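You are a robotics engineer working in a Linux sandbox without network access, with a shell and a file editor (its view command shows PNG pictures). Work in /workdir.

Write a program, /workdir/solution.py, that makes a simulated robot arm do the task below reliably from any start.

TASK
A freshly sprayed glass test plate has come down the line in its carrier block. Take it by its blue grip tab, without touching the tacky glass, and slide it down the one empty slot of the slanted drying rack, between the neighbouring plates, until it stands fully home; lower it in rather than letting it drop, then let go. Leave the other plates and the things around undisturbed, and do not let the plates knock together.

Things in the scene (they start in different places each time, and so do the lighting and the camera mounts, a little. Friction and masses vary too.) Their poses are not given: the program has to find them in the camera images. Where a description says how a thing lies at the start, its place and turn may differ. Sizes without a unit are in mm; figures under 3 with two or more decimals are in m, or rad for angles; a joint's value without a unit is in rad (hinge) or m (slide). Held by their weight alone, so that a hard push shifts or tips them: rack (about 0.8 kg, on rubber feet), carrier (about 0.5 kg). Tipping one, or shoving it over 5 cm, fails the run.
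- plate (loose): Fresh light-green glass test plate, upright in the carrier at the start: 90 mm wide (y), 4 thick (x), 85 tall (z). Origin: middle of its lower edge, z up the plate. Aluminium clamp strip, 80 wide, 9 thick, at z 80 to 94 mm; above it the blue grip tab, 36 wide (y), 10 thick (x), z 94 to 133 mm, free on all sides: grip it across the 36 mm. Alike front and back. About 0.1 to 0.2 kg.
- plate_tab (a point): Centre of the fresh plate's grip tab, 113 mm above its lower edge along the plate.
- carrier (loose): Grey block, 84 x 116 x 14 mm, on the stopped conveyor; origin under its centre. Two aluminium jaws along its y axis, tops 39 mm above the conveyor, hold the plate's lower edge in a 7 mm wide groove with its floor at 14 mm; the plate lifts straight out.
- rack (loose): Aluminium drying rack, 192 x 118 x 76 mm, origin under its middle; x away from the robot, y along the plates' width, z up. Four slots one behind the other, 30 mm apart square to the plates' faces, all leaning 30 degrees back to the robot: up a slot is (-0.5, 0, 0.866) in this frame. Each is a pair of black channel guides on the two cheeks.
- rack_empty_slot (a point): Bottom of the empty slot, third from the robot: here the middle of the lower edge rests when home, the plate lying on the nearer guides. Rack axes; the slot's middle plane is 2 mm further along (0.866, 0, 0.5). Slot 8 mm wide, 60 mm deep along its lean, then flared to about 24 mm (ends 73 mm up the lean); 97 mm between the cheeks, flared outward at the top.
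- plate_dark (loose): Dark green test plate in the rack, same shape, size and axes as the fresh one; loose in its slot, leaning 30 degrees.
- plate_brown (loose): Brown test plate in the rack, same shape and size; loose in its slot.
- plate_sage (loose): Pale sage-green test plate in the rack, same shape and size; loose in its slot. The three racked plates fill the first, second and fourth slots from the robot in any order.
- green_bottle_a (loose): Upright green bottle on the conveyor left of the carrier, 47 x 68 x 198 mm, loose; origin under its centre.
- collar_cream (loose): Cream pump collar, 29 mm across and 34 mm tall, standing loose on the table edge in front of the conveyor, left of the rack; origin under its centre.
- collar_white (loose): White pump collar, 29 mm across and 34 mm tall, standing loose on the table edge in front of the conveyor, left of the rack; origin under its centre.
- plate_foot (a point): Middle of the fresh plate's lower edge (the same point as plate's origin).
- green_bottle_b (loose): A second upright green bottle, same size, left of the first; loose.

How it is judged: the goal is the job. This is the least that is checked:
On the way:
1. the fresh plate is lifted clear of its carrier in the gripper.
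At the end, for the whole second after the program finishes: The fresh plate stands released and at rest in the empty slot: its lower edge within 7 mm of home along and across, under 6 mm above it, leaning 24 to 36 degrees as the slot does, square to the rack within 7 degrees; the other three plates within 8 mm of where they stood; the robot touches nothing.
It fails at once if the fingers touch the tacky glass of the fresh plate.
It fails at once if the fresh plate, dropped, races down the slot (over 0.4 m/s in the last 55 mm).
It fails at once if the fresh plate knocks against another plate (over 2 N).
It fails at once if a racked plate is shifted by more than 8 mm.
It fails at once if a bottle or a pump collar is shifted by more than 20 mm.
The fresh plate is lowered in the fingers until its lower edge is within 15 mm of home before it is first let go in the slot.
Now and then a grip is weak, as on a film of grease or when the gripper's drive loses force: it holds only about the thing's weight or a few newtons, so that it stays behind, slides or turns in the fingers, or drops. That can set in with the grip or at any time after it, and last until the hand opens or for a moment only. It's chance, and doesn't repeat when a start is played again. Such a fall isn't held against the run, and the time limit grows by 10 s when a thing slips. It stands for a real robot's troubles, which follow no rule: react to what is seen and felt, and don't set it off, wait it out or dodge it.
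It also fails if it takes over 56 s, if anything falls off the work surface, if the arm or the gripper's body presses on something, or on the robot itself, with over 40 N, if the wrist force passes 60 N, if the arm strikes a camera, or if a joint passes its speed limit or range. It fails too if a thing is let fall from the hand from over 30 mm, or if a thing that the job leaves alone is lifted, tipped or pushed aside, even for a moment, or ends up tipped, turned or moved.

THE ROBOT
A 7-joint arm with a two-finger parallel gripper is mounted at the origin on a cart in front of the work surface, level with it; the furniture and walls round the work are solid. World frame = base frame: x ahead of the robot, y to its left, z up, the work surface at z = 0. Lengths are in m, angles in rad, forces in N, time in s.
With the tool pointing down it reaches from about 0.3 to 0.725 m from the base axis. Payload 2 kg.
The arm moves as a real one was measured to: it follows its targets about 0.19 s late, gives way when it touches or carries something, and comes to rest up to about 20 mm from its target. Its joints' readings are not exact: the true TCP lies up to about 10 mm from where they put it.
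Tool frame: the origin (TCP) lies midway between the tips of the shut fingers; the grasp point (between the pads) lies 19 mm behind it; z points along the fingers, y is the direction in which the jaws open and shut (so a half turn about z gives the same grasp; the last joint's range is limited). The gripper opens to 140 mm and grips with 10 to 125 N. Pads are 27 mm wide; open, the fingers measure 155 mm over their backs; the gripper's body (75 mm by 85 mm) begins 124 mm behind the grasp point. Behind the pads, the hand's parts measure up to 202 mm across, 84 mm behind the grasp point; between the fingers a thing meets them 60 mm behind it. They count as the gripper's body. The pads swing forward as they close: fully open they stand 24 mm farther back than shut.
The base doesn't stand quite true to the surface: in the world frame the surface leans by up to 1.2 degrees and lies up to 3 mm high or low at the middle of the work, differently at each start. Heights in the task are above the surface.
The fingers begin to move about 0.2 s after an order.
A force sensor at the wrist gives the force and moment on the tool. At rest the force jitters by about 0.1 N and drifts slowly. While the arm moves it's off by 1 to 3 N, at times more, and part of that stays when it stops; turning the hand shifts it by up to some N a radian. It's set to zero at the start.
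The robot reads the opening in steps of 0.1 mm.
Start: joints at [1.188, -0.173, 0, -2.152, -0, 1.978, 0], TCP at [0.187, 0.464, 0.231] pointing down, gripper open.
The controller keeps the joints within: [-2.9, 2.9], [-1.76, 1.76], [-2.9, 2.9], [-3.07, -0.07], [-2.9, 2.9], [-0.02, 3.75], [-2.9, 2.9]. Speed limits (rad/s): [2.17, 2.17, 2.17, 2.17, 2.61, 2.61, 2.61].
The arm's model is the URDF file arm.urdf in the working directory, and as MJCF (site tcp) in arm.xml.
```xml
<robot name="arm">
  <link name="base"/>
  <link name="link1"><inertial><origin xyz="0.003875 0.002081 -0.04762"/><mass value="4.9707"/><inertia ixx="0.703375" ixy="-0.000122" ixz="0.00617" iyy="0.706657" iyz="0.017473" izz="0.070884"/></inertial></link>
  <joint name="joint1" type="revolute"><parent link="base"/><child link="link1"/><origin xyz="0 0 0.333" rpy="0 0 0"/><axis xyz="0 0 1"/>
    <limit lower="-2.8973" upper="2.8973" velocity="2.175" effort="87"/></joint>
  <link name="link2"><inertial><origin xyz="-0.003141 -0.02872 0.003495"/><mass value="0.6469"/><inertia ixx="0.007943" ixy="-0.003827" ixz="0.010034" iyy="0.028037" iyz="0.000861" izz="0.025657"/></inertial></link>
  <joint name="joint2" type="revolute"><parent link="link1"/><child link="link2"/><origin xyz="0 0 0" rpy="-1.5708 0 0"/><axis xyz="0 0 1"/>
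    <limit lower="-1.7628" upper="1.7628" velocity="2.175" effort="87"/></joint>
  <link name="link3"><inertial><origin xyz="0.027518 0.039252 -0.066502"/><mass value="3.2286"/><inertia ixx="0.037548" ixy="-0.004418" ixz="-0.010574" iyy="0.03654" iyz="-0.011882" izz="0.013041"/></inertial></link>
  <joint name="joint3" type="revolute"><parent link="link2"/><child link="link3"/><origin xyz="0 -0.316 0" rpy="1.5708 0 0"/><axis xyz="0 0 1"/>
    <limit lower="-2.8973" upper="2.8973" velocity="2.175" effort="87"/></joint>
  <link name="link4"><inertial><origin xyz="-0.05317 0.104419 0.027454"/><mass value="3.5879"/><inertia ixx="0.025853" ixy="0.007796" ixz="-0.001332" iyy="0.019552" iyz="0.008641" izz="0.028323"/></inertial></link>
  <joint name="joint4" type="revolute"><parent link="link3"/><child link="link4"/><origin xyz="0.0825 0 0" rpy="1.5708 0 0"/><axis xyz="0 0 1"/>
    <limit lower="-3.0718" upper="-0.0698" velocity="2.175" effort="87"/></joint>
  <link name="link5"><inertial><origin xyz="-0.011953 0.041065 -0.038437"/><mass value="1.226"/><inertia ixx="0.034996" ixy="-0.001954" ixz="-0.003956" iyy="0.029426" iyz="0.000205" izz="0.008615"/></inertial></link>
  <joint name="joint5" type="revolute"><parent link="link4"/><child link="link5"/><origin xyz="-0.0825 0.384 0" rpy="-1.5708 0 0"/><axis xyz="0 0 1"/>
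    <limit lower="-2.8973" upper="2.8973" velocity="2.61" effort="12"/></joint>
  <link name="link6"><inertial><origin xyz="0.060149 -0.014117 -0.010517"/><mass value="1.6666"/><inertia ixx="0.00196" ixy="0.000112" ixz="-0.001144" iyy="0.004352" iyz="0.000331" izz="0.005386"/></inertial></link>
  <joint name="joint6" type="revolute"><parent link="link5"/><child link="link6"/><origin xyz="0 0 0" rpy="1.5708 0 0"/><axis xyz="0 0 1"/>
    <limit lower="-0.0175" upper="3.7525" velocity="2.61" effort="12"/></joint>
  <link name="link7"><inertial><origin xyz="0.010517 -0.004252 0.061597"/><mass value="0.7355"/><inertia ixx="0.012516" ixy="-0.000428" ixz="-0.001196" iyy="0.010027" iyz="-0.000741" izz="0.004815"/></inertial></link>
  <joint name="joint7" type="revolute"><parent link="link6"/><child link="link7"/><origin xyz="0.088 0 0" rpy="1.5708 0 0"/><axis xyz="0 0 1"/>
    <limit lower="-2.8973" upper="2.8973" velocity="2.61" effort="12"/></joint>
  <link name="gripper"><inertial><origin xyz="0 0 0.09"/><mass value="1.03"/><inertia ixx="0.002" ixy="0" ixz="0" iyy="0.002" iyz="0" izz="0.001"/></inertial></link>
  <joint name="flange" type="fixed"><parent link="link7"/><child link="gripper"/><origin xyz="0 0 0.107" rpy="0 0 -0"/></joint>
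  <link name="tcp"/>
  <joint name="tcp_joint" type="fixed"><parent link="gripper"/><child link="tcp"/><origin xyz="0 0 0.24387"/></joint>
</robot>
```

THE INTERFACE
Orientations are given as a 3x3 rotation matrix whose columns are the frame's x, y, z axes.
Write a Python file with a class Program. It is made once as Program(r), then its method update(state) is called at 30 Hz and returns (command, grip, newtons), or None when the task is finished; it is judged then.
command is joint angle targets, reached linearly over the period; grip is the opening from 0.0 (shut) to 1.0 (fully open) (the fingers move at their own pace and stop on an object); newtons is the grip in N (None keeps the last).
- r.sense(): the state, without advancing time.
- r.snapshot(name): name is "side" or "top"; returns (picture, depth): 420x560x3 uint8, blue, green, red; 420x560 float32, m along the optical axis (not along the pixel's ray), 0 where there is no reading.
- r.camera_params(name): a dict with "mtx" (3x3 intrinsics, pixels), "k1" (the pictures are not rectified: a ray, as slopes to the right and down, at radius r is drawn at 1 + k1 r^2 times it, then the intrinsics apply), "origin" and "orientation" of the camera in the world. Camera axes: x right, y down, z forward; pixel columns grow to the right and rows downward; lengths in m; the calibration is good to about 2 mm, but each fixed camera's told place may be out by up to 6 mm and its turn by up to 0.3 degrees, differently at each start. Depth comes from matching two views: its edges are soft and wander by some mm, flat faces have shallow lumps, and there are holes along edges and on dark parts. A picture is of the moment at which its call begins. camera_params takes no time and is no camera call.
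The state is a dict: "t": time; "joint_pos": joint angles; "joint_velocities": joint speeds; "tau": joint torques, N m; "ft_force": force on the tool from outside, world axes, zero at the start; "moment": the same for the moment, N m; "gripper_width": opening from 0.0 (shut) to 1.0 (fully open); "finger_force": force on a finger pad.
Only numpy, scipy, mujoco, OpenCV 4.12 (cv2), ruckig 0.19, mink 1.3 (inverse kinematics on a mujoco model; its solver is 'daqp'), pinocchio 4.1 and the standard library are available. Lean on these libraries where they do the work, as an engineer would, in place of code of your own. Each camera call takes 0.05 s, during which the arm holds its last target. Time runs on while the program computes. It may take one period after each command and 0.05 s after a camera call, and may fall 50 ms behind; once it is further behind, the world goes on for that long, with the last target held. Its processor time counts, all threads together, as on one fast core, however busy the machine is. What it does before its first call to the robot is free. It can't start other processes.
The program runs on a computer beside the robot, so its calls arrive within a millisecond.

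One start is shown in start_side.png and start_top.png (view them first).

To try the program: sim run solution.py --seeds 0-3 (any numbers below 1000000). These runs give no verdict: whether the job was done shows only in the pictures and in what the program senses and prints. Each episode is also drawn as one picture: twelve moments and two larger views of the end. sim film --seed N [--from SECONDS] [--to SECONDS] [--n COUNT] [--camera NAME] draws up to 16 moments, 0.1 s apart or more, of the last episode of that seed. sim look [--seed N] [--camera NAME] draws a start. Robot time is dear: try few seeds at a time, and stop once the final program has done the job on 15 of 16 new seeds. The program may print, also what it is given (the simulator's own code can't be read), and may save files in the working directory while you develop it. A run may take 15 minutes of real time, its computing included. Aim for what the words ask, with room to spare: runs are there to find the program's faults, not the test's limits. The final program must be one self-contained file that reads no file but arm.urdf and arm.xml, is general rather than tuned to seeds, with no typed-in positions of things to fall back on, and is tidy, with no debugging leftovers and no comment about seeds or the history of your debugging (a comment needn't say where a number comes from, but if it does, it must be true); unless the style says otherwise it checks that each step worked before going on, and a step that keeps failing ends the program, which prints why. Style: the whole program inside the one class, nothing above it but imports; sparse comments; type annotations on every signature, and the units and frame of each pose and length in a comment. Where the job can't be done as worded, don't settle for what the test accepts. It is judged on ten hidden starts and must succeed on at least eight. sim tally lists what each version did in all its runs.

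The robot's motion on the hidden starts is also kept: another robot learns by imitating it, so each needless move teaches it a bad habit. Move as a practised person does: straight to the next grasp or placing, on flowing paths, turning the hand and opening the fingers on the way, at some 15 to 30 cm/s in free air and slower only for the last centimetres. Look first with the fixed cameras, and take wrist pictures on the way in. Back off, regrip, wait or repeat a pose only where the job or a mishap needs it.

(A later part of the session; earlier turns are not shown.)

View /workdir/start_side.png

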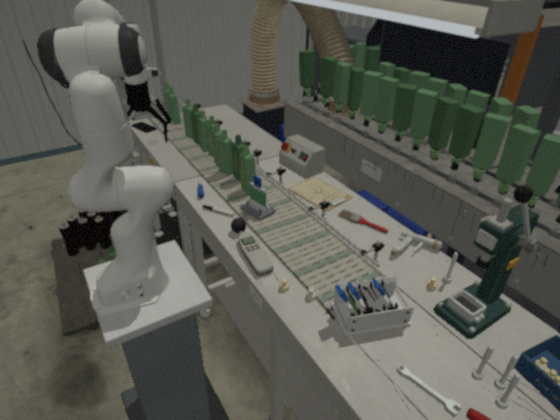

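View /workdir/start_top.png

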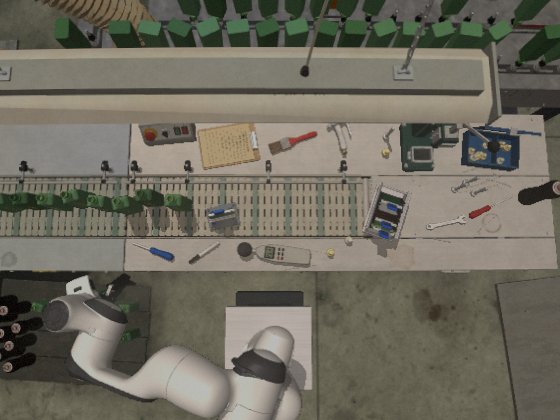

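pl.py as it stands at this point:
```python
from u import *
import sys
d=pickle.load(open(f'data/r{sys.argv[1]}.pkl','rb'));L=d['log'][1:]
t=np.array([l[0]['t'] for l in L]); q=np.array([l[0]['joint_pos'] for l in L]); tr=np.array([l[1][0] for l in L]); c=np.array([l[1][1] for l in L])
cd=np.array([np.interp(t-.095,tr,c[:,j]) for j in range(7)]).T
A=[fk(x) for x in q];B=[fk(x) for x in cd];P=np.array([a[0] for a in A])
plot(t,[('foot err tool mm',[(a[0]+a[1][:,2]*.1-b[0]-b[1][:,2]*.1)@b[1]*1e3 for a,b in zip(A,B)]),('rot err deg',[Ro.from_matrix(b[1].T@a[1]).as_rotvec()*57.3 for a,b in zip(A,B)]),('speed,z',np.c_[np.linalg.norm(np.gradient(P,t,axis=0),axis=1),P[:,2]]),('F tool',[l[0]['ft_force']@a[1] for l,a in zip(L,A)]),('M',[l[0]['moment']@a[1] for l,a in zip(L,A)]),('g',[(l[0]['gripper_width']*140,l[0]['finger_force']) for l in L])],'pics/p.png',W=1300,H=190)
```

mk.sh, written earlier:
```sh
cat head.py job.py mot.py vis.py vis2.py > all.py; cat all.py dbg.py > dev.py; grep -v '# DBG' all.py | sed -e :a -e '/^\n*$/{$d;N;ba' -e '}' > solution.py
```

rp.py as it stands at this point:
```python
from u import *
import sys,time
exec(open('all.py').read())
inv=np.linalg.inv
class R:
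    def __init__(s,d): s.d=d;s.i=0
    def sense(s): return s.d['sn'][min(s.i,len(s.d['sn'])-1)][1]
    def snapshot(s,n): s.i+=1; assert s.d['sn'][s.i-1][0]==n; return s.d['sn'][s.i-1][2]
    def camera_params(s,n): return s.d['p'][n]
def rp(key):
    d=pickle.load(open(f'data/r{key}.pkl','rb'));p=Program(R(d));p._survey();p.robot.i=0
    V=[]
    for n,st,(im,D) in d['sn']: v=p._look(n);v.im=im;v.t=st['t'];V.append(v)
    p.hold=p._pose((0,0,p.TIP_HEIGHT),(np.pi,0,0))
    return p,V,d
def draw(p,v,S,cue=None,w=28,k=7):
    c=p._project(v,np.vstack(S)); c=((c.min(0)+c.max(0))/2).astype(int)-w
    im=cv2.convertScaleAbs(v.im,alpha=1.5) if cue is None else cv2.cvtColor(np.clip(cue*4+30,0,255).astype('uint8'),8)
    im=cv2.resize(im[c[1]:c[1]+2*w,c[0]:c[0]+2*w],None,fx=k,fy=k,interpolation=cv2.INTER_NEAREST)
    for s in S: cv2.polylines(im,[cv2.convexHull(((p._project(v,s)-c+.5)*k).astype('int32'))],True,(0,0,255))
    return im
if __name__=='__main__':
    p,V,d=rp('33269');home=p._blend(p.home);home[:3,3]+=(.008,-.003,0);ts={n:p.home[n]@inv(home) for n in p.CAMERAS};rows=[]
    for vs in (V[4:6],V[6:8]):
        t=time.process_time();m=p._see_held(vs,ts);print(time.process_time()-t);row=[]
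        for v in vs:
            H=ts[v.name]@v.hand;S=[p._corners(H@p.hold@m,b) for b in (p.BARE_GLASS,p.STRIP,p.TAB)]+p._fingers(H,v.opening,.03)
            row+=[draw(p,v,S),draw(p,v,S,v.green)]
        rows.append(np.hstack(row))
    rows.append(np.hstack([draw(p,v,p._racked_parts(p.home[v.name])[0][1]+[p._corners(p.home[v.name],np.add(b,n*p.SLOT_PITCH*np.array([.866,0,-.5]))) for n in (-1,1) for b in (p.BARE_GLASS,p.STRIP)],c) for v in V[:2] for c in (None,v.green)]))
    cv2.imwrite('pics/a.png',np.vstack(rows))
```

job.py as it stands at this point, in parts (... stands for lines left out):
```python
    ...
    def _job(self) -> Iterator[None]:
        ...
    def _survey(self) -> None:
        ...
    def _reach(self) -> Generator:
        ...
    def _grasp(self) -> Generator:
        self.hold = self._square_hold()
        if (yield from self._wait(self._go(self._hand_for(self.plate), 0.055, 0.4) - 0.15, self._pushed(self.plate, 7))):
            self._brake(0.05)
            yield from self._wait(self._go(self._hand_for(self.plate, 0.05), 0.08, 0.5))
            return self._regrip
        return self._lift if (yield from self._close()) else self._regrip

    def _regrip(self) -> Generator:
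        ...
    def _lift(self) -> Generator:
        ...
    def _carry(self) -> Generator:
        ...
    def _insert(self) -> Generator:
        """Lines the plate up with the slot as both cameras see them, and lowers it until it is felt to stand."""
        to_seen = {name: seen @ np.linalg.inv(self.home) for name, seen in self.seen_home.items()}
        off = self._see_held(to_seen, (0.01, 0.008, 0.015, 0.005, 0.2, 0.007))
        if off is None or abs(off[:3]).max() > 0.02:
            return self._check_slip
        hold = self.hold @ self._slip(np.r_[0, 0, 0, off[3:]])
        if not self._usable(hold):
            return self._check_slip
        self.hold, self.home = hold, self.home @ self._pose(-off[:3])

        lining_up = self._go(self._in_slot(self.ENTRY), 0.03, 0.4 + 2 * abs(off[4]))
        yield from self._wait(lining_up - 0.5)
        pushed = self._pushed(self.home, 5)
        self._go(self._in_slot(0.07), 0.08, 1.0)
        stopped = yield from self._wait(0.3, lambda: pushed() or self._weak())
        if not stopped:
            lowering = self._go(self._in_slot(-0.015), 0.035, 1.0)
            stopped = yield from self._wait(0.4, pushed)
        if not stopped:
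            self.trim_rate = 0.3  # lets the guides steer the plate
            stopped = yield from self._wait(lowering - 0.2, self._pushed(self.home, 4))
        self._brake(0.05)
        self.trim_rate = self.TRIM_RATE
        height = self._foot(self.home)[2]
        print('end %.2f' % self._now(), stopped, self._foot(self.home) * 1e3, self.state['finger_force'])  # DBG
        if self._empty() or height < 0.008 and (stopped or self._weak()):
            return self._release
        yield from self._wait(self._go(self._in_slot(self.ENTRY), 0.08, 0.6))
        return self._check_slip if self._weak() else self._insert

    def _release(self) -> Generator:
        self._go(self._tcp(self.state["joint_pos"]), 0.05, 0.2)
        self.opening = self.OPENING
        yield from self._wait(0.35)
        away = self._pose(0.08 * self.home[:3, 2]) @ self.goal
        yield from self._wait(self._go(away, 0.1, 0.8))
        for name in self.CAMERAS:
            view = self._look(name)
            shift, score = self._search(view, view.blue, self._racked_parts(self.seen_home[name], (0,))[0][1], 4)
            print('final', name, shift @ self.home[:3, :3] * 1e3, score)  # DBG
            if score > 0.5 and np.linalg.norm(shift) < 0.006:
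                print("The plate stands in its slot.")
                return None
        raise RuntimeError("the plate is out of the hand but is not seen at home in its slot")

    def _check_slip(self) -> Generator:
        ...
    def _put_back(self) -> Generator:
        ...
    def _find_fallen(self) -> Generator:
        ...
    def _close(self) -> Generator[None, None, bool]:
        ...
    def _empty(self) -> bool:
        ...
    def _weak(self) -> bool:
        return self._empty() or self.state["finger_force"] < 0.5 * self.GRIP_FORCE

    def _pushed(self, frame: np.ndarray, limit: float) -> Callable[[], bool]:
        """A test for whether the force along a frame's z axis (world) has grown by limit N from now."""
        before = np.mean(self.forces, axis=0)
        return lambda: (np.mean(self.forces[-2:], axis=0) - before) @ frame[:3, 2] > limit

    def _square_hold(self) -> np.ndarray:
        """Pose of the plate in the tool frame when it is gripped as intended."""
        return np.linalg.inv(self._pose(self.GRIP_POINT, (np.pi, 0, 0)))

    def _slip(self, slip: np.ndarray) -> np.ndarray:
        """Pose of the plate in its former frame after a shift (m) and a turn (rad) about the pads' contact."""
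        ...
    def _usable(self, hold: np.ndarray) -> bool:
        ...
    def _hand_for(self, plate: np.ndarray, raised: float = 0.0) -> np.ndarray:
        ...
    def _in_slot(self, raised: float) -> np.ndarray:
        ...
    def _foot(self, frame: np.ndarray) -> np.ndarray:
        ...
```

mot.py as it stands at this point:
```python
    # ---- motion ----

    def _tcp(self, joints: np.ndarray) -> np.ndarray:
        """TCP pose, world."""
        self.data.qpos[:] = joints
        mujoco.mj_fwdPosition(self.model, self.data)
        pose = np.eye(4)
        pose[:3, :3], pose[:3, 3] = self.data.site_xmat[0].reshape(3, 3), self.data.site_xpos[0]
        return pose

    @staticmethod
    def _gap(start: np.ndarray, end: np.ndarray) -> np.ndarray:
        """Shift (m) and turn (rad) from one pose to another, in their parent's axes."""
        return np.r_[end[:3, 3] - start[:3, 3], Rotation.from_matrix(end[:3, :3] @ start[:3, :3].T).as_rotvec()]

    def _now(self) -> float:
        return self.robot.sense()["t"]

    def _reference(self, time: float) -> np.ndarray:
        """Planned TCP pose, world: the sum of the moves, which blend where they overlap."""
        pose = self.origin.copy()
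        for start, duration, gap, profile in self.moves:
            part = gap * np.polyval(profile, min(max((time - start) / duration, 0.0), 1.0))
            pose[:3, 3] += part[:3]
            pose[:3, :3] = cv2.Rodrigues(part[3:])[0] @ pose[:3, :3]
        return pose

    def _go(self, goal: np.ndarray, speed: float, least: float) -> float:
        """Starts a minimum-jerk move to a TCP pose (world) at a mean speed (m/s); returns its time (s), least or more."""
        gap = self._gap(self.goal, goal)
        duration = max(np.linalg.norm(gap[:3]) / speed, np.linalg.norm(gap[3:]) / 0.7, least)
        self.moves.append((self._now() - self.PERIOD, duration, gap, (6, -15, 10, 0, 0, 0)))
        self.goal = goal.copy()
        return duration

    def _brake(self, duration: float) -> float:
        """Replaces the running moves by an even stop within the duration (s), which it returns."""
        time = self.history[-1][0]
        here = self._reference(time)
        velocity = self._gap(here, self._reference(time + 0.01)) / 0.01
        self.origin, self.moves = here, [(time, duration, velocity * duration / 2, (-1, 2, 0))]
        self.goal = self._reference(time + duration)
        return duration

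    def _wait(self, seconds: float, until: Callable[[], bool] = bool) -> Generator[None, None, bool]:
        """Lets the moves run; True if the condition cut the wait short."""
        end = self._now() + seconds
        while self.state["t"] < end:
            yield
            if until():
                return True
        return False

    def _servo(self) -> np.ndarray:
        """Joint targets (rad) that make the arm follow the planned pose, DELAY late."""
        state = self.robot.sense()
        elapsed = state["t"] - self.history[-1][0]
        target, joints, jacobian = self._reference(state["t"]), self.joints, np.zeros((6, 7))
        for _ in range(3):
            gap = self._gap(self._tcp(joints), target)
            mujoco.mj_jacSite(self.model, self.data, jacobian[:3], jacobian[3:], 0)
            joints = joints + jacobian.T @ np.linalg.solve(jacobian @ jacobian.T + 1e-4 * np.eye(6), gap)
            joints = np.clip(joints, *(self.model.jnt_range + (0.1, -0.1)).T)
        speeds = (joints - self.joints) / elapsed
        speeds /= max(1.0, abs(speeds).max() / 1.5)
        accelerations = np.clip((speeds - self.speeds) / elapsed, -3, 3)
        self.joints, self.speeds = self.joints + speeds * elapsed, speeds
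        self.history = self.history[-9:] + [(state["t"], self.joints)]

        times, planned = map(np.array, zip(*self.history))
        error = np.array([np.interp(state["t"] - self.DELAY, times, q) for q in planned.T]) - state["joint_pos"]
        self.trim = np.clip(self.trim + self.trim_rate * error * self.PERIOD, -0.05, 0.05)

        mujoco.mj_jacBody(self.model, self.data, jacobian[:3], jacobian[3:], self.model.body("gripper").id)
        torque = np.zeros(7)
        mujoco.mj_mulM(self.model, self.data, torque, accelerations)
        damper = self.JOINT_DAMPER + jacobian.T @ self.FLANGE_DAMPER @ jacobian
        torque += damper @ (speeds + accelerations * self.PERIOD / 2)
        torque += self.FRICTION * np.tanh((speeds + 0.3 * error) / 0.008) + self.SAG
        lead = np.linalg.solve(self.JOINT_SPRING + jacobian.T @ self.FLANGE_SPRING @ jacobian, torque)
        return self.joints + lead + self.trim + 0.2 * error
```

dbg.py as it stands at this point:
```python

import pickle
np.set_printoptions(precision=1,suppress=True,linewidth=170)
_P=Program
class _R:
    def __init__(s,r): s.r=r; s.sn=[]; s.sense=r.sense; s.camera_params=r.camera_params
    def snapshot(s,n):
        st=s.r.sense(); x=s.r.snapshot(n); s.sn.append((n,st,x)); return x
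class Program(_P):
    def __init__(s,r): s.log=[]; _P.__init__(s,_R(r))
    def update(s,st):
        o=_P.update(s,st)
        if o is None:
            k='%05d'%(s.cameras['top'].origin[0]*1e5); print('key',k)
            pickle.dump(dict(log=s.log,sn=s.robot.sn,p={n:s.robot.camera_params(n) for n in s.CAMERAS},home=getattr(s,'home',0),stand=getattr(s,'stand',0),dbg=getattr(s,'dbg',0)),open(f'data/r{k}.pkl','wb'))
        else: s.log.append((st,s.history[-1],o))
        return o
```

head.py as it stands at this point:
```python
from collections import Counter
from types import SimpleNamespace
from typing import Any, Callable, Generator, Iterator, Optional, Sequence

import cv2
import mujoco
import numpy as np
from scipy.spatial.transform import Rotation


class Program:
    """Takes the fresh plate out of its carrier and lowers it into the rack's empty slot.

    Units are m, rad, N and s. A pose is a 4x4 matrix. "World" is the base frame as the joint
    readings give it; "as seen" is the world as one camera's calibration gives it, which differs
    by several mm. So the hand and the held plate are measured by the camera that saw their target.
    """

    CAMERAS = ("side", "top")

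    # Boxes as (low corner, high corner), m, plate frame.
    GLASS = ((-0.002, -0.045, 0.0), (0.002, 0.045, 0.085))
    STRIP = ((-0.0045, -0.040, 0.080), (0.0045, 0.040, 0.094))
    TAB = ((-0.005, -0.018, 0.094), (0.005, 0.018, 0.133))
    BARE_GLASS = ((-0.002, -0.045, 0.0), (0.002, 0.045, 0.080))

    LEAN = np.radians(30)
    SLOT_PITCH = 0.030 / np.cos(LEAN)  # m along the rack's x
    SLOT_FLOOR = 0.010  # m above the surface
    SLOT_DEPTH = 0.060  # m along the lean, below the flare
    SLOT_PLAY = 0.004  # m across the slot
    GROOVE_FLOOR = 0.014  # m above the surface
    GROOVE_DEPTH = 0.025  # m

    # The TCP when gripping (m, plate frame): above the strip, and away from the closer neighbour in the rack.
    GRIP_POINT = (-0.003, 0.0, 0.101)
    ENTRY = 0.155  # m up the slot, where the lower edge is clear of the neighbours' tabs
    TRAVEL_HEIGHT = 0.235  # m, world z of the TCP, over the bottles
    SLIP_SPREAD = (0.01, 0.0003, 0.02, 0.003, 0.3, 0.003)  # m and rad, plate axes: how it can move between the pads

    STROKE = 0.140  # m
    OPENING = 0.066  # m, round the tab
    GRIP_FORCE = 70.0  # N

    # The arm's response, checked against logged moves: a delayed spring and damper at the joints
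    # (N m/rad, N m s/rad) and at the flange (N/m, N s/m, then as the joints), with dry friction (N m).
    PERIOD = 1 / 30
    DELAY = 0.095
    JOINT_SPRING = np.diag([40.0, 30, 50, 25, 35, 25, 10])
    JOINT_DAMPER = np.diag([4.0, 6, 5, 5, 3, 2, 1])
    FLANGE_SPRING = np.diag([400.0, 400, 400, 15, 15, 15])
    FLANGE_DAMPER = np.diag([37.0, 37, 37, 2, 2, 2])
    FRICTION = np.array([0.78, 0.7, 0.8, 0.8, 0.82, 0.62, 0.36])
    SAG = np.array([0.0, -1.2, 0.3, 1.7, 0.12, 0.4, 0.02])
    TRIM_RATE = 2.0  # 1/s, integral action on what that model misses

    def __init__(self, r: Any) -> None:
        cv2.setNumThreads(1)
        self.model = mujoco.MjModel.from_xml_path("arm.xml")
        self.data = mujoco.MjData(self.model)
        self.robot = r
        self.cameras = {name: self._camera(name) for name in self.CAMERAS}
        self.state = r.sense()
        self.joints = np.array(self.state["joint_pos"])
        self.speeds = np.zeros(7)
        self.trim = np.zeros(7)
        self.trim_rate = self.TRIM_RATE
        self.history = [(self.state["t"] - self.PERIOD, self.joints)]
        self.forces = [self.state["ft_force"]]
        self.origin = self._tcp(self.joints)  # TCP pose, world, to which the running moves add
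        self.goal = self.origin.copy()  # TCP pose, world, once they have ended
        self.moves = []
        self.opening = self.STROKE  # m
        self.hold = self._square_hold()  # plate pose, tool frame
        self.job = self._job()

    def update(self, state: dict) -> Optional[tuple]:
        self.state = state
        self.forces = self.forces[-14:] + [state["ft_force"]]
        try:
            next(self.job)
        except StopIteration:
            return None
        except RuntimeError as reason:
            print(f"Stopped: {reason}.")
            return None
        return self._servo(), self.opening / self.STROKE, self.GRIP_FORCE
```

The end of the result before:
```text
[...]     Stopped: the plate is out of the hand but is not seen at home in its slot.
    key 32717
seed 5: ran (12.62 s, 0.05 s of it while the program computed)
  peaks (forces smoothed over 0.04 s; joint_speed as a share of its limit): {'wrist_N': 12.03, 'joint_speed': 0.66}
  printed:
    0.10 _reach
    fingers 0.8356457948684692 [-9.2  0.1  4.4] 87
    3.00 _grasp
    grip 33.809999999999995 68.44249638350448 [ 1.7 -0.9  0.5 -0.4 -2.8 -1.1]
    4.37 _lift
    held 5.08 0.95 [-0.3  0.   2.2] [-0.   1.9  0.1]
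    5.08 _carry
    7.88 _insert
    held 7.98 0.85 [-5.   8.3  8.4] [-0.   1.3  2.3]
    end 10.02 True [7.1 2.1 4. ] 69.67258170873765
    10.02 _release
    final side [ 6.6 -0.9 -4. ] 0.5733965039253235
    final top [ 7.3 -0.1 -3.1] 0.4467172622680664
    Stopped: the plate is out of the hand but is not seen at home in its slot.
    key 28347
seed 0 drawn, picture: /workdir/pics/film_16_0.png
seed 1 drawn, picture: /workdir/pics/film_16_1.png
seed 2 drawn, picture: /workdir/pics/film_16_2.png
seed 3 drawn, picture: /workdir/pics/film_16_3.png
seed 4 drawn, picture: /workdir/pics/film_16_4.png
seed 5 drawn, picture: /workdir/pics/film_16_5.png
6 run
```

```bash
cd /workdir; python pl.py 27571; cat > t3.py <<'E'
from rp import *
rows=[]
for k in sys.argv[1:]:
    p,V,d=rp(k);ts={n:p.seen_home[n]@inv(p.home) for n in p.CAMERAS};p.robot.i=4;p.hold=p._square_hold()
    x=p._see_held(ts,(0.01, 0.008, 0.015, 0.005, 0.2, 0.007));row=[]
    for v in V[4:6]:
        H=ts[v.name]@v.hand;row.append(draw(p,v,[p._corners(H@p.hold@p._slip(x),b) for b in (p.BARE_GLASS,p.STRIP)]))
    for v in V[-2:]: row.append(draw(p,v,p._racked_parts(p.seen_home[v.name],(-2,-1,0,1))[0][1]))
    rows.append(np.hstack(row))
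cv2.imwrite('pics/a.png',np.vstack(rows))
E
sed -i '/TIP_HEIGHT/d' rp.py; python t3.py 27571 32717 28347
```

View /workdir/pics/p.png

View /workdir/pics/a.png

```text
held 10.67 0.82 [-2.04  6.86  8.14] [0.05 0.58 0.3 ]
held 11.25 0.75 [-9.33  7.7   2.07] [0.01 2.9  0.02]
held 11.22 0.86 [-8.15  5.75 11.5 ] [0.23 1.01 2.29]
```

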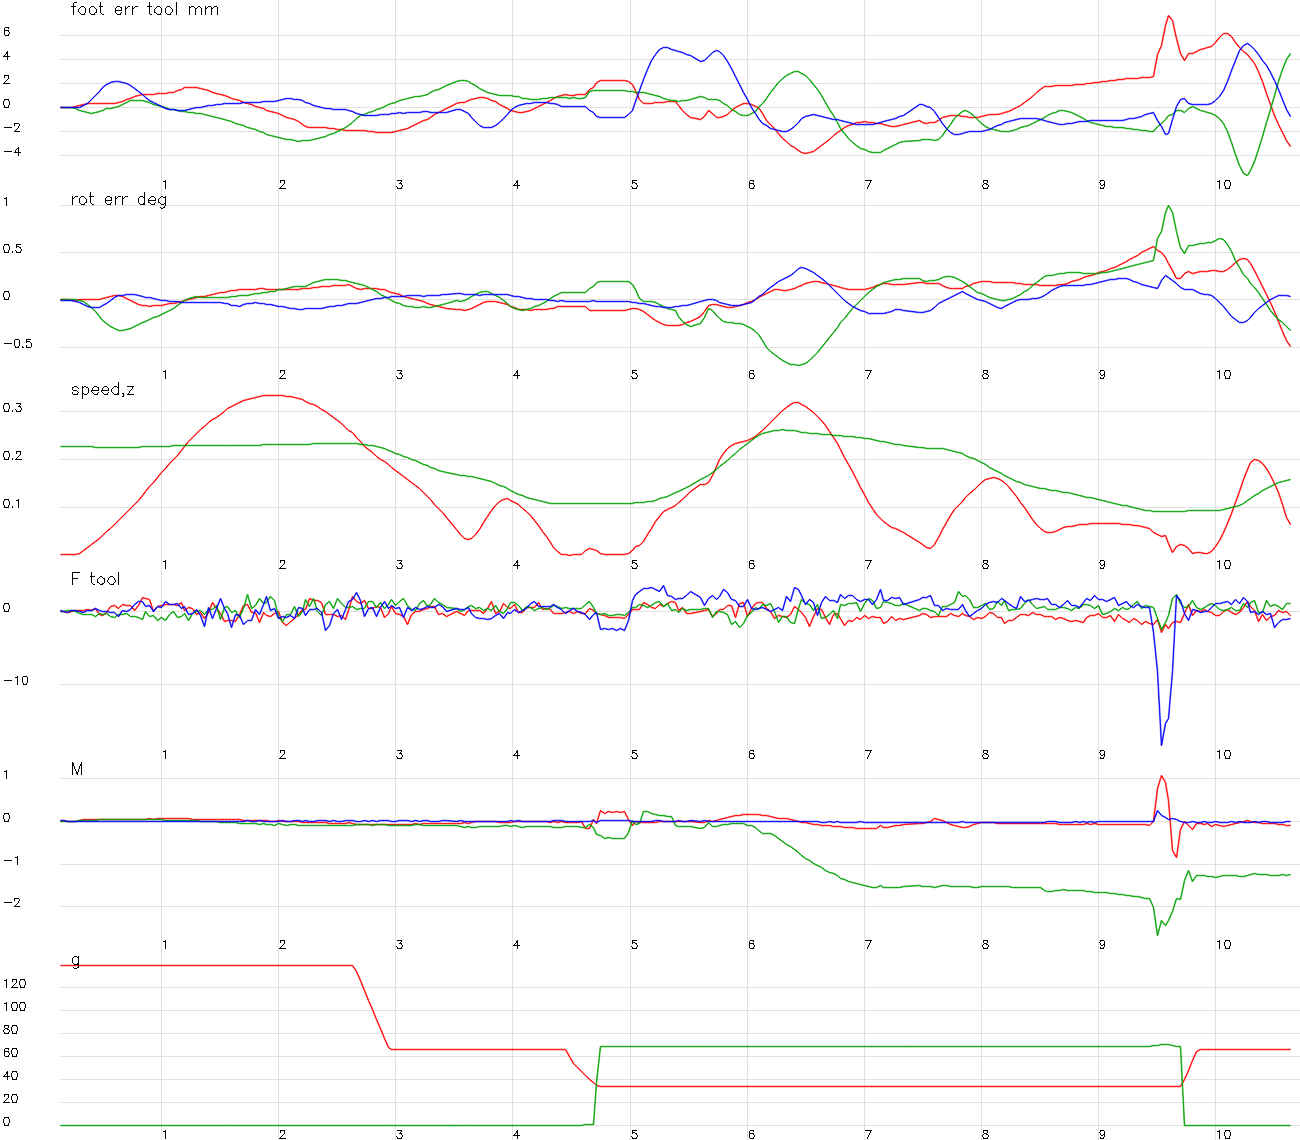

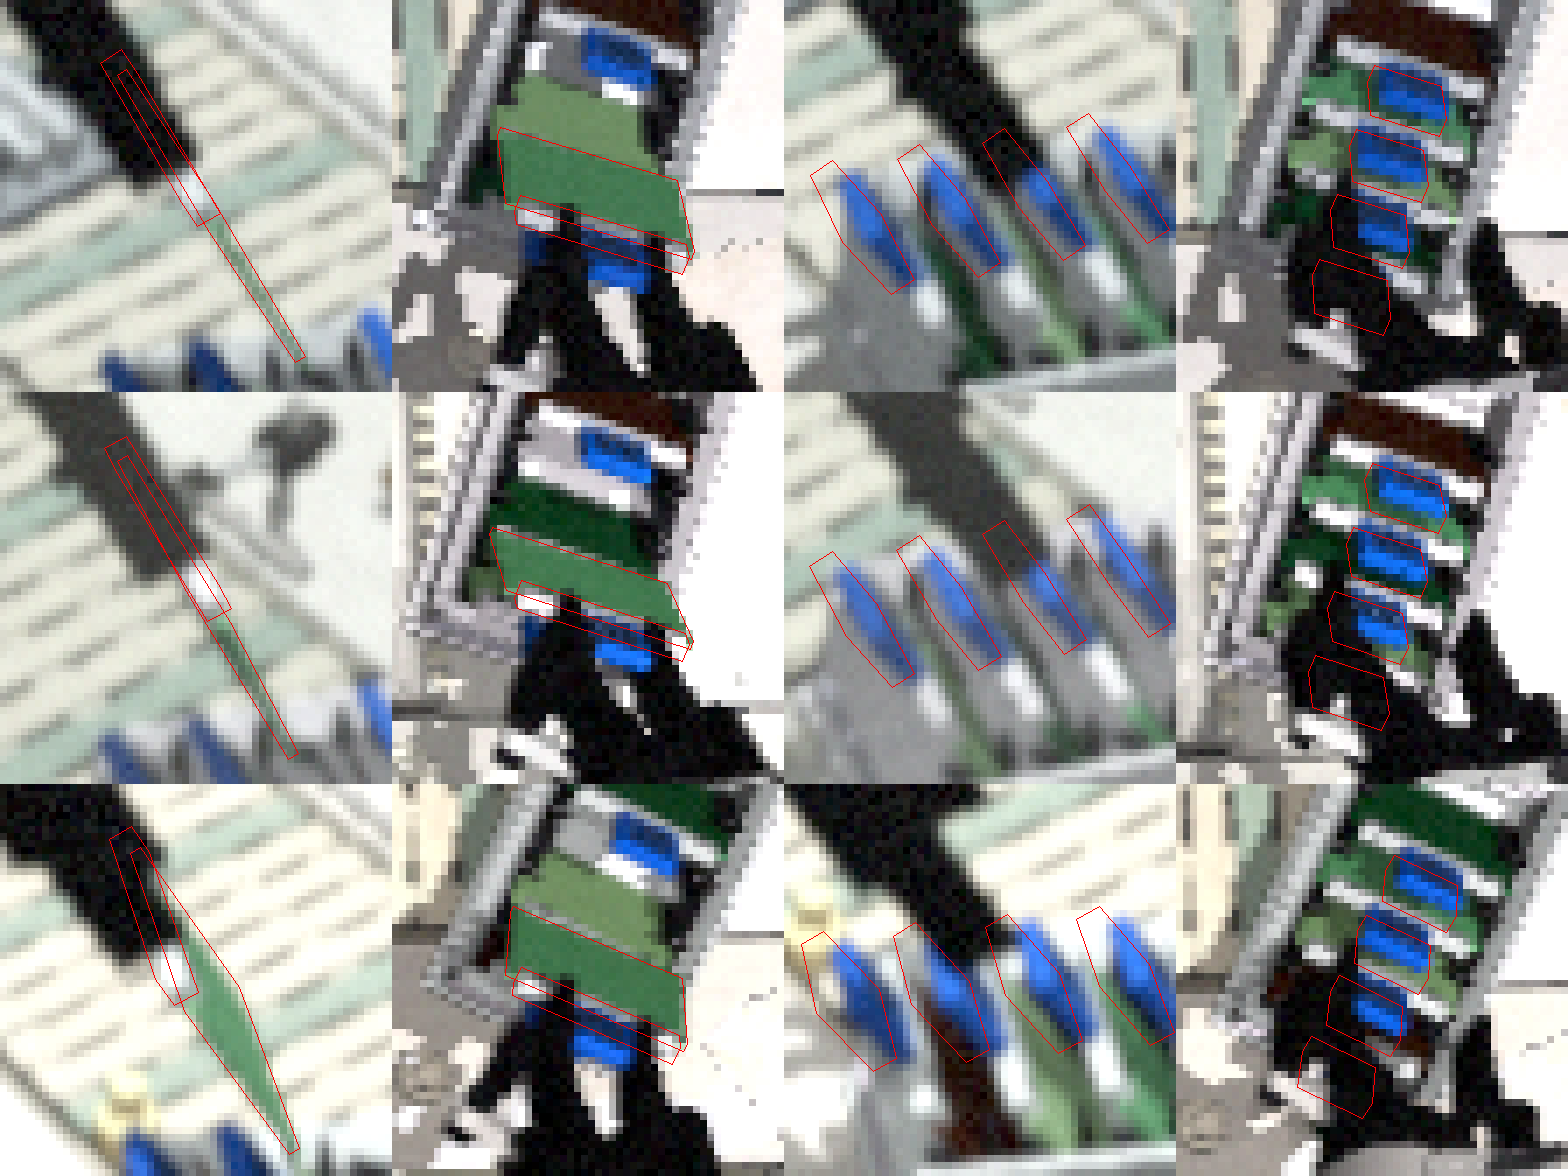

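```bash
cd /workdir; cat > ev.py <<'E'
# offline audit of a run: how far each racked tab moved, where the fresh tab ended, forces
from rp import *
def tabs(p,v,slots,hide):
    out=[]
    for n in slots:
        H=p.seen_home[v.name];S=p._racked_parts(H,(n,))[0][1];w=p._window(v,S,2);ac=np.linalg.svd((S[0].mean(0)-v.camera.origin)[None])[2][1:]
        oth=[m for m in ((-2,-1,0,1) if hide else (-2,-1,1)) if m!=n];O=p._racked_parts(H,oth)[0][1]
        f=lambda x:p._mismatch(v.blue[w],p._outline(v,w,[S[0]+x@ac]+O))/6
        out.append(p._fit(f,np.zeros(2),np.full(2,.02),np.full(2,.001),10)@ac@(H@p._pose(turn=(0,p.LEAN,0)))[:3,:3]*1e3)
    return np.array(out)
ims=[]
for k in sys.argv[1:]:
    p,V,d=rp(k);np.set_printoptions(precision=1)
    last={v.name:v for v in V};o=k
    for n,sl in (('side',(-2,-1,1)),('top',(-1,1))):
        a=tabs(p,last[n],sl,1)-tabs(p,p.scene[n],sl,0);o+=f' {n} moved {np.linalg.norm(a,axis=1)} fresh {tabs(p,last[n],(0,),1)[0]}'
    L=d['log'];v=np.array([l[0]['joint_velocities'] for l in L]);i,j=np.unravel_index(abs(v).argmax(),v.shape)
    print(o,'vmax j%d %.2f at %.1f'%(j+1,v[i,j],L[i][0]['t']))
    for n in ('side','top'):
        a=draw(p,last[n],p._racked_parts(p.seen_home[n],(-2,-1,0,1))[0][1],w=33,k=3);cv2.putText(a,k,(2,12),0,.45,(0,0,255));ims.append(a)
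while len(ims)%8: ims.append(ims[0]*0)
cv2.imwrite('pics/a.png',np.vstack([np.hstack(ims[i:i+8]) for i in range(0,len(ims),8)]))
E
python ev.py 27571 32717 28347 33269
python - <<'E'
s=open('job.py').read()
a=s.index("        lining_up =");b=s.index("        self._brake(0.05)\n        self.trim_rate = self.TRIM_RATE\n        height")
s=s[:a]+'''        yield from self._wait(self._go(self._in_slot(self.ENTRY), 0.03, 0.6 + 3 * abs(off[4])) - 0.7)
        pushed = self._pushed(self.home, 3.5)
        self._go(self._in_slot(0.075), 0.08, 1.2)
        stopped = yield from self._wait(0.4, lambda: pushed() or self._weak())
        if not stopped:
            lowering = self._go(self._in_slot(0.018), 0.032, 1.0)
            stopped = yield from self._wait(0.45, pushed)
        if not stopped:
            self.trim_rate = 1.0
            give_way = self._giving_way()
            pushed = self._pushed(self.home, 3)
            stopped = yield from self._wait(lowering - 0.95, lambda: give_way() or pushed())
        if not stopped:
            creep = self._go(self._pose(-0.03 * self.home[:3, 2]) @ self.goal, 0.012, 0, self.STEADY)
            stopped = yield from self._wait(creep, lambda: give_way() or pushed())
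'''+s[b:]
s=s.replace("height < 0.008","height < 0.011")
s=s.replace("    def _square_hold",'''    def _giving_way(self) -> Callable[[], None]:
        """An action for each period that lets the plan drift with a sideways force on the plate's lower edge."""
        before = np.mean(self.moments[-6:], axis=0)

        def give_way() -> None:
            force = np.cross(self.moments[-1] - before, self.goal[:3, 2]) / self.LEVER
            drift = 0.004 * self.PERIOD * np.clip(force - np.clip(force, -0.5, 0.5), -2, 2)
            self.origin[:3, 3] += drift
            self.goal[:3, 3] += drift

        return give_way

    def _square_hold''')
s=s.replace("self._go(self._tcp(self.state[\"joint_pos\"]), 0.05, 0.2)","self._go(self._tcp(self.state[\"joint_pos\"]), 0.02, 0.35)").replace("0.08 * self.home","0.09 * self.home").replace("self._go(away, 0.1, 0.8))","self._go(away, 0.085, 1.0) + self.DELAY)")
open('job.py','w').write(s)
s=open('mot.py').read()
s=s.replace("least: float) -> float","least: float, profile: tuple = SMOOTH) -> float").replace("gap, (6, -15, 10, 0, 0, 0)","gap, profile").replace("(-1, 2, 0)","self.BRAKING").replace("Starts a minimum-jerk move","Starts a move")
open('mot.py','w').write(s)
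s=open('head.py').read()
s=s.replace("\n\n    def __init__","\n\n    # Share of a move done, as polynomials in the share of its time.\n    SMOOTH = (6, -15, 10, 0, 0, 0)\n    STEADY = (1, 0)\n    BRAKING = (-1, 2, 0)\n\n    def __init__").replace('''        self.origin =''','''        self.moments = [self.state["moment"]]\n        self.origin =''').replace("        try:",'''        self.moments = self.moments[-14:] + [state["moment"]]\n        try:''').replace("0.0, 0.101)","0.0, 0.102)")
open('head.py','w').write(s)
s=open('dbg.py').read()
s=s.replace("            k='%05d'","            [s.robot.snapshot(n) for n in s.CAMERAS]\n            k='%05d'")
open('dbg.py','w').write(s)
E
cat > go.sh <<'E'
sh mk.sh; sim run ${2:-dev.py} --seeds $1 > out.txt; cat out.txt >> allout.txt; grep -v 'printed:\|drawn,' out.txt | sed 's/peaks (.*limit)://' ; grep 'drawn,' out.txt | tail -1; python ev.py $(awk '/ key /{print $2}' out.txt)
E
sh go.sh 3-8; python pl.py 27571
```

View /workdir/pics/p.png

View /workdir/pics/a.png

```text
27571 side moved [6.5 5.9 5.8] fresh [ 5.6 -3.2 -0.1] top moved [6.7 5.3] fresh [5.6 0.5 0.8] vmax j1 -1.33 at 10.3
32717 side moved [6.1 5.2 5. ] fresh [ 5.5 -3.8 -0.2] top moved [5.8 5.7] fresh [ 5.  -0.9  1.3] vmax j1 -1.25 at 10.9
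28347 side moved [10.   9.2  7.9] fresh [ 8.  -1.1  1.2] top moved [11.2  7.7] fresh [7.  1.6 1. ] vmax j1 -1.44 at 10.8
33269 side moved [4.5 4.6 4.3] fresh [ 3.9 -1.4  0.7] top moved [6.  4.5] fresh [4.1 0.5 0.5] vmax j1 -1.19 at 10.9
seed 3: stopped at 8.40 s: the program stopped with an error, or used up its computing time (8.4 s)
   {'wrist_N': 3.53, 'joint_speed': 0.36}
    Traceback (most recent call last):
      File "/workdir/dev.py", line 723, in update
        o=_P.update(s,st)
      File "/workdir/dev.py", line 88, in update
        next(self.job)
        ~~~~^^^^^^^^^^
      File "/workdir/dev.py", line 106, in _job
        step = yield from step()
               ^^^^^^^^^^^^^^^^^
      File "/workdir/dev.py", line 202, in _insert
        stopped = yield from self._wait(lowering - 0.95, lambda: give_way() or pushed())
                  ^^^^^^^^^^^^^^^^^^^^^^^^^^^^^^^^^^^^^^^^^^^^^^^^^^^^^^^^^^^^^^^^^^^^^^
      File "/workdir/dev.py", line 388, in _wait
        if until():
           ~~~~~^^
      File "/workdir/dev.py", line 202, in <lambda>
        stopped = yield from self._wait(lowering - 0.95, lambda: give_way() or pushed())
                                                                 ~~~~~~~~^^
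      File "/workdir/dev.py", line 304, in give_way
        force = np.cross(self.moments[-1] - before, self.goal[:3, 2]) / self.LEVER
                                                                        ^^^^^^^^^^
    AttributeError: 'Program' object has no attribute 'LEVER'
    0.10 _reach
    fingers 0.7993679642677307 [-3.6  1.4  5.3] 96
    3.48 _grasp
    grip 33.705 68.73765909685062 [ 1.4 -0.9  0.5 -1.1 -2.5 -0.1]
    4.85 _lift
    held 5.57 0.97 [-2.   0.   1.9] [-0.   0.3 -0. ]
    5.57 _carry
    7.33 _insert
    held 7.43 0.85 [-2.4  6.5  5.5] [-0.  -0.   0.2]
seed 4: stopped at 8.87 s: the program stopped with an error, or used up its computing time (8.87 s)
   {'wrist_N': 5.25, 'joint_speed': 0.37}
    Traceback (most recent call last):
      File "/workdir/dev.py", line 723, in update
        o=_P.update(s,st)
      File "/workdir/dev.py", line 88, in update
        next(self.job)
        ~~~~^^^^^^^^^^
      File "/workdir/dev.py", line 106, in _job
        step = yield from step()
               ^^^^^^^^^^^^^^^^^
      File "/workdir/dev.py", line 202, in _insert
        stopped = yield from self._wait(lowering - 0.95, lambda: give_way() or pushed())
                  ^^^^^^^^^^^^^^^^^^^^^^^^^^^^^^^^^^^^^^^^^^^^^^^^^^^^^^^^^^^^^^^^^^^^^^
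      File "/workdir/dev.py", line 388, in _wait
        if until():
           ~~~~~^^
      File "/workdir/dev.py", line 202, in <lambda>
        stopped = yield from self._wait(lowering - 0.95, lambda: give_way() or pushed())
                                                                 ~~~~~~~~^^
      File "/workdir/dev.py", line 304, in give_way
        force = np.cross(self.moments[-1] - before, self.goal[:3, 2]) / self.LEVER
                                                                        ^^^^^^^^^^
    AttributeError: 'Program' object has no attribute 'LEVER'
    0.10 _reach
    fingers 0.817006528377533 [-10.8  -0.1  -0.6] 81
    3.18 _grasp
    grip 33.809999999999995 69.0087438550654 [ 2.7 -1.6  1.6 -1.6 -5.1 -1.7]
    4.55 _lift
    held 5.27 0.94 [-0.1 -0.   3.1] [-0.   2.5  0. ]
    5.27 _carry
    7.83 _insert
    held 7.93 0.77 [-6.1  9.4  0.8] [0.  1.9 0.1]
seed 5: stopped at 8.98 s: the program stopped with an error, or used up its computing time (8.98 s, 0.05 s of it while the program computed)
   {'wrist_N': 2.92, 'joint_speed': 0.35}
    Traceback (most recent call last):
      File "/workdir/dev.py", line 723, in update
        o=_P.update(s,st)
      File "/workdir/dev.py", line 88, in update
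        next(self.job)
        ~~~~^^^^^^^^^^
      File "/workdir/dev.py", line 106, in _job
        step = yield from step()
               ^^^^^^^^^^^^^^^^^
      File "/workdir/dev.py", line 202, in _insert
        stopped = yield from self._wait(lowering - 0.95, lambda: give_way() or pushed())
                  ^^^^^^^^^^^^^^^^^^^^^^^^^^^^^^^^^^^^^^^^^^^^^^^^^^^^^^^^^^^^^^^^^^^^^^
      File "/workdir/dev.py", line 388, in _wait
        if until():
           ~~~~~^^
      File "/workdir/dev.py", line 202, in <lambda>
        stopped = yield from self._wait(lowering - 0.95, lambda: give_way() or pushed())
                                                                 ~~~~~~~~^^
      File "/workdir/dev.py", line 304, in give_way
        force = np.cross(self.moments[-1] - before, self.goal[:3, 2]) / self.LEVER
                                                                        ^^^^^^^^^^
    AttributeError: 'Program' object has no attribute 'LEVER'
    0.15 _reach
    fingers 0.8341608047485352 [-8.8  0.9  3.3] 98
    3.03 _grasp
    grip 33.705 68.55286055505546 [ 1.  -0.8 -0.2 -0.7 -1.2 -0.8]
    4.40 _lift
    held 5.15 0.94 [-0.3 -0.   3.8] [-0.   1.1  0. ]
    5.15 _carry
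    7.95 _insert
    held 8.05 0.88 [-4.2  7.   8.6] [0.1 1.3 2. ]
seed 6: stopped at 9.03 s: the program stopped with an error, or used up its computing time (9.03 s)
   {'wrist_N': 2.69, 'joint_speed': 0.28}
    Traceback (most recent call last):
      File "/workdir/dev.py", line 723, in update
        o=_P.update(s,st)
      File "/workdir/dev.py", line 88, in update
        next(self.job)
        ~~~~^^^^^^^^^^
      File "/workdir/dev.py", line 106, in _job
        step = yield from step()
               ^^^^^^^^^^^^^^^^^
      File "/workdir/dev.py", line 202, in _insert
        stopped = yield from self._wait(lowering - 0.95, lambda: give_way() or pushed())
                  ^^^^^^^^^^^^^^^^^^^^^^^^^^^^^^^^^^^^^^^^^^^^^^^^^^^^^^^^^^^^^^^^^^^^^^
      File "/workdir/dev.py", line 388, in _wait
        if until():
           ~~~~~^^
      File "/workdir/dev.py", line 202, in <lambda>
        stopped = yield from self._wait(lowering - 0.95, lambda: give_way() or pushed())
                                                                 ~~~~~~~~^^
      File "/workdir/dev.py", line 304, in give_way
        force = np.cross(self.moments[-1] - before, self.goal[:3, 2]) / self.LEVER
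                                                                        ^^^^^^^^^^
    AttributeError: 'Program' object has no attribute 'LEVER'
    0.10 _reach
    fingers 0.8402937650680542 [-3.1  2.4  3.9] 137
    2.88 _grasp
    grip 33.705 68.42817404772077 [ 0.8 -0.1 -0.1 -0.4 -1.6 -0.3]
    4.25 _lift
    held 4.97 0.96 [-0.4  0.   2.4] [-0.   0.5 -0. ]
    4.97 _carry
    8.00 _insert
    held 8.10 0.84 [1.5 7.9 6.8] [ 0.  -0.6  0.1]
seed 7: stopped at 8.62 s: the program stopped with an error, or used up its computing time (8.62 s, 0.05 s of it while the program computed)
   {'wrist_N': 4.39, 'joint_speed': 0.37}
    Traceback (most recent call last):
      File "/workdir/dev.py", line 723, in update
        o=_P.update(s,st)
      File "/workdir/dev.py", line 88, in update
        next(self.job)
        ~~~~^^^^^^^^^^
      File "/workdir/dev.py", line 106, in _job
        step = yield from step()
               ^^^^^^^^^^^^^^^^^
      File "/workdir/dev.py", line 202, in _insert
        stopped = yield from self._wait(lowering - 0.95, lambda: give_way() or pushed())
                  ^^^^^^^^^^^^^^^^^^^^^^^^^^^^^^^^^^^^^^^^^^^^^^^^^^^^^^^^^^^^^^^^^^^^^^
      File "/workdir/dev.py", line 388, in _wait
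        if until():
           ~~~~~^^
      File "/workdir/dev.py", line 202, in <lambda>
        stopped = yield from self._wait(lowering - 0.95, lambda: give_way() or pushed())
                                                                 ~~~~~~~~^^
      File "/workdir/dev.py", line 304, in give_way
        force = np.cross(self.moments[-1] - before, self.goal[:3, 2]) / self.LEVER
                                                                        ^^^^^^^^^^
    AttributeError: 'Program' object has no attribute 'LEVER'
    0.15 _reach
    fingers 0.808533787727356 [-6.2  3.6  1.9] 71
    3.10 _grasp
    grip 33.705 68.56235036693874 [ 1.2 -0.9  0.1 -0.8 -1.9 -1.6]
    4.47 _lift
    held 5.22 0.94 [ 1.9 -0.   2.2] [-0.   2.8 -0. ]
    5.22 _carry
    7.58 _insert
    held 7.68 0.95 [-3.2  8.   5.5] [-0.   1.3  0.1]
seed 8: stopped at 9.00 s: the program stopped with an error, or used up its computing time (9.0 s)
   {'wrist_N': 2.7, 'joint_speed': 0.39}
    Traceback (most recent call last):
      File "/workdir/dev.py", line 723, in update
        o=_P.update(s,st)
      File "/workdir/dev.py", line 88, in update
        next(self.job)
        ~~~~^^^^^^^^^^
      File "/workdir/dev.py", line 106, in _job
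        step = yield from step()
               ^^^^^^^^^^^^^^^^^
      File "/workdir/dev.py", line 202, in _insert
        stopped = yield from self._wait(lowering - 0.95, lambda: give_way() or pushed())
                  ^^^^^^^^^^^^^^^^^^^^^^^^^^^^^^^^^^^^^^^^^^^^^^^^^^^^^^^^^^^^^^^^^^^^^^
      File "/workdir/dev.py", line 388, in _wait
        if until():
           ~~~~~^^
      File "/workdir/dev.py", line 202, in <lambda>
        stopped = yield from self._wait(lowering - 0.95, lambda: give_way() or pushed())
                                                                 ~~~~~~~~^^
      File "/workdir/dev.py", line 304, in give_way
        force = np.cross(self.moments[-1] - before, self.goal[:3, 2]) / self.LEVER
                                                                        ^^^^^^^^^^
    AttributeError: 'Program' object has no attribute 'LEVER'
    0.10 _reach
    fingers 0.8142104744911194 [-5.2 -1.4  3.1] 27
    2.98 _grasp
    grip 33.495000000000005 68.4441343130311 [ 1.2  0.1  0.3 -0.1 -2.2  0.4]
    4.35 _lift
    held 5.07 0.96 [ 1.7 -0.  -0.5] [-0.   1.7 -0. ]
    5.07 _carry
    7.97 _insert
    held 8.07 0.92 [-0.8  3.5  4.4] [-0.2  0.3  0.4]
6 run
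seed 8 drawn, picture: /workdir/pics/film_22_8.png
Traceback (most recent call last):
  File "/workdir/ev.py", line 22, in <module>
    cv2.imwrite('pics/a.png',np.vstack([np.hstack(ims[i:i+8]) for i in range(0,len(ims),8)]))
                             ~~~~~~~~~^^^^^^^^^^^^^^^^^^^^^^^^^^^^^^^^^^^^^^^^^^^^^^^^^^^^^^
ValueError: need at least one array to concatenate
```

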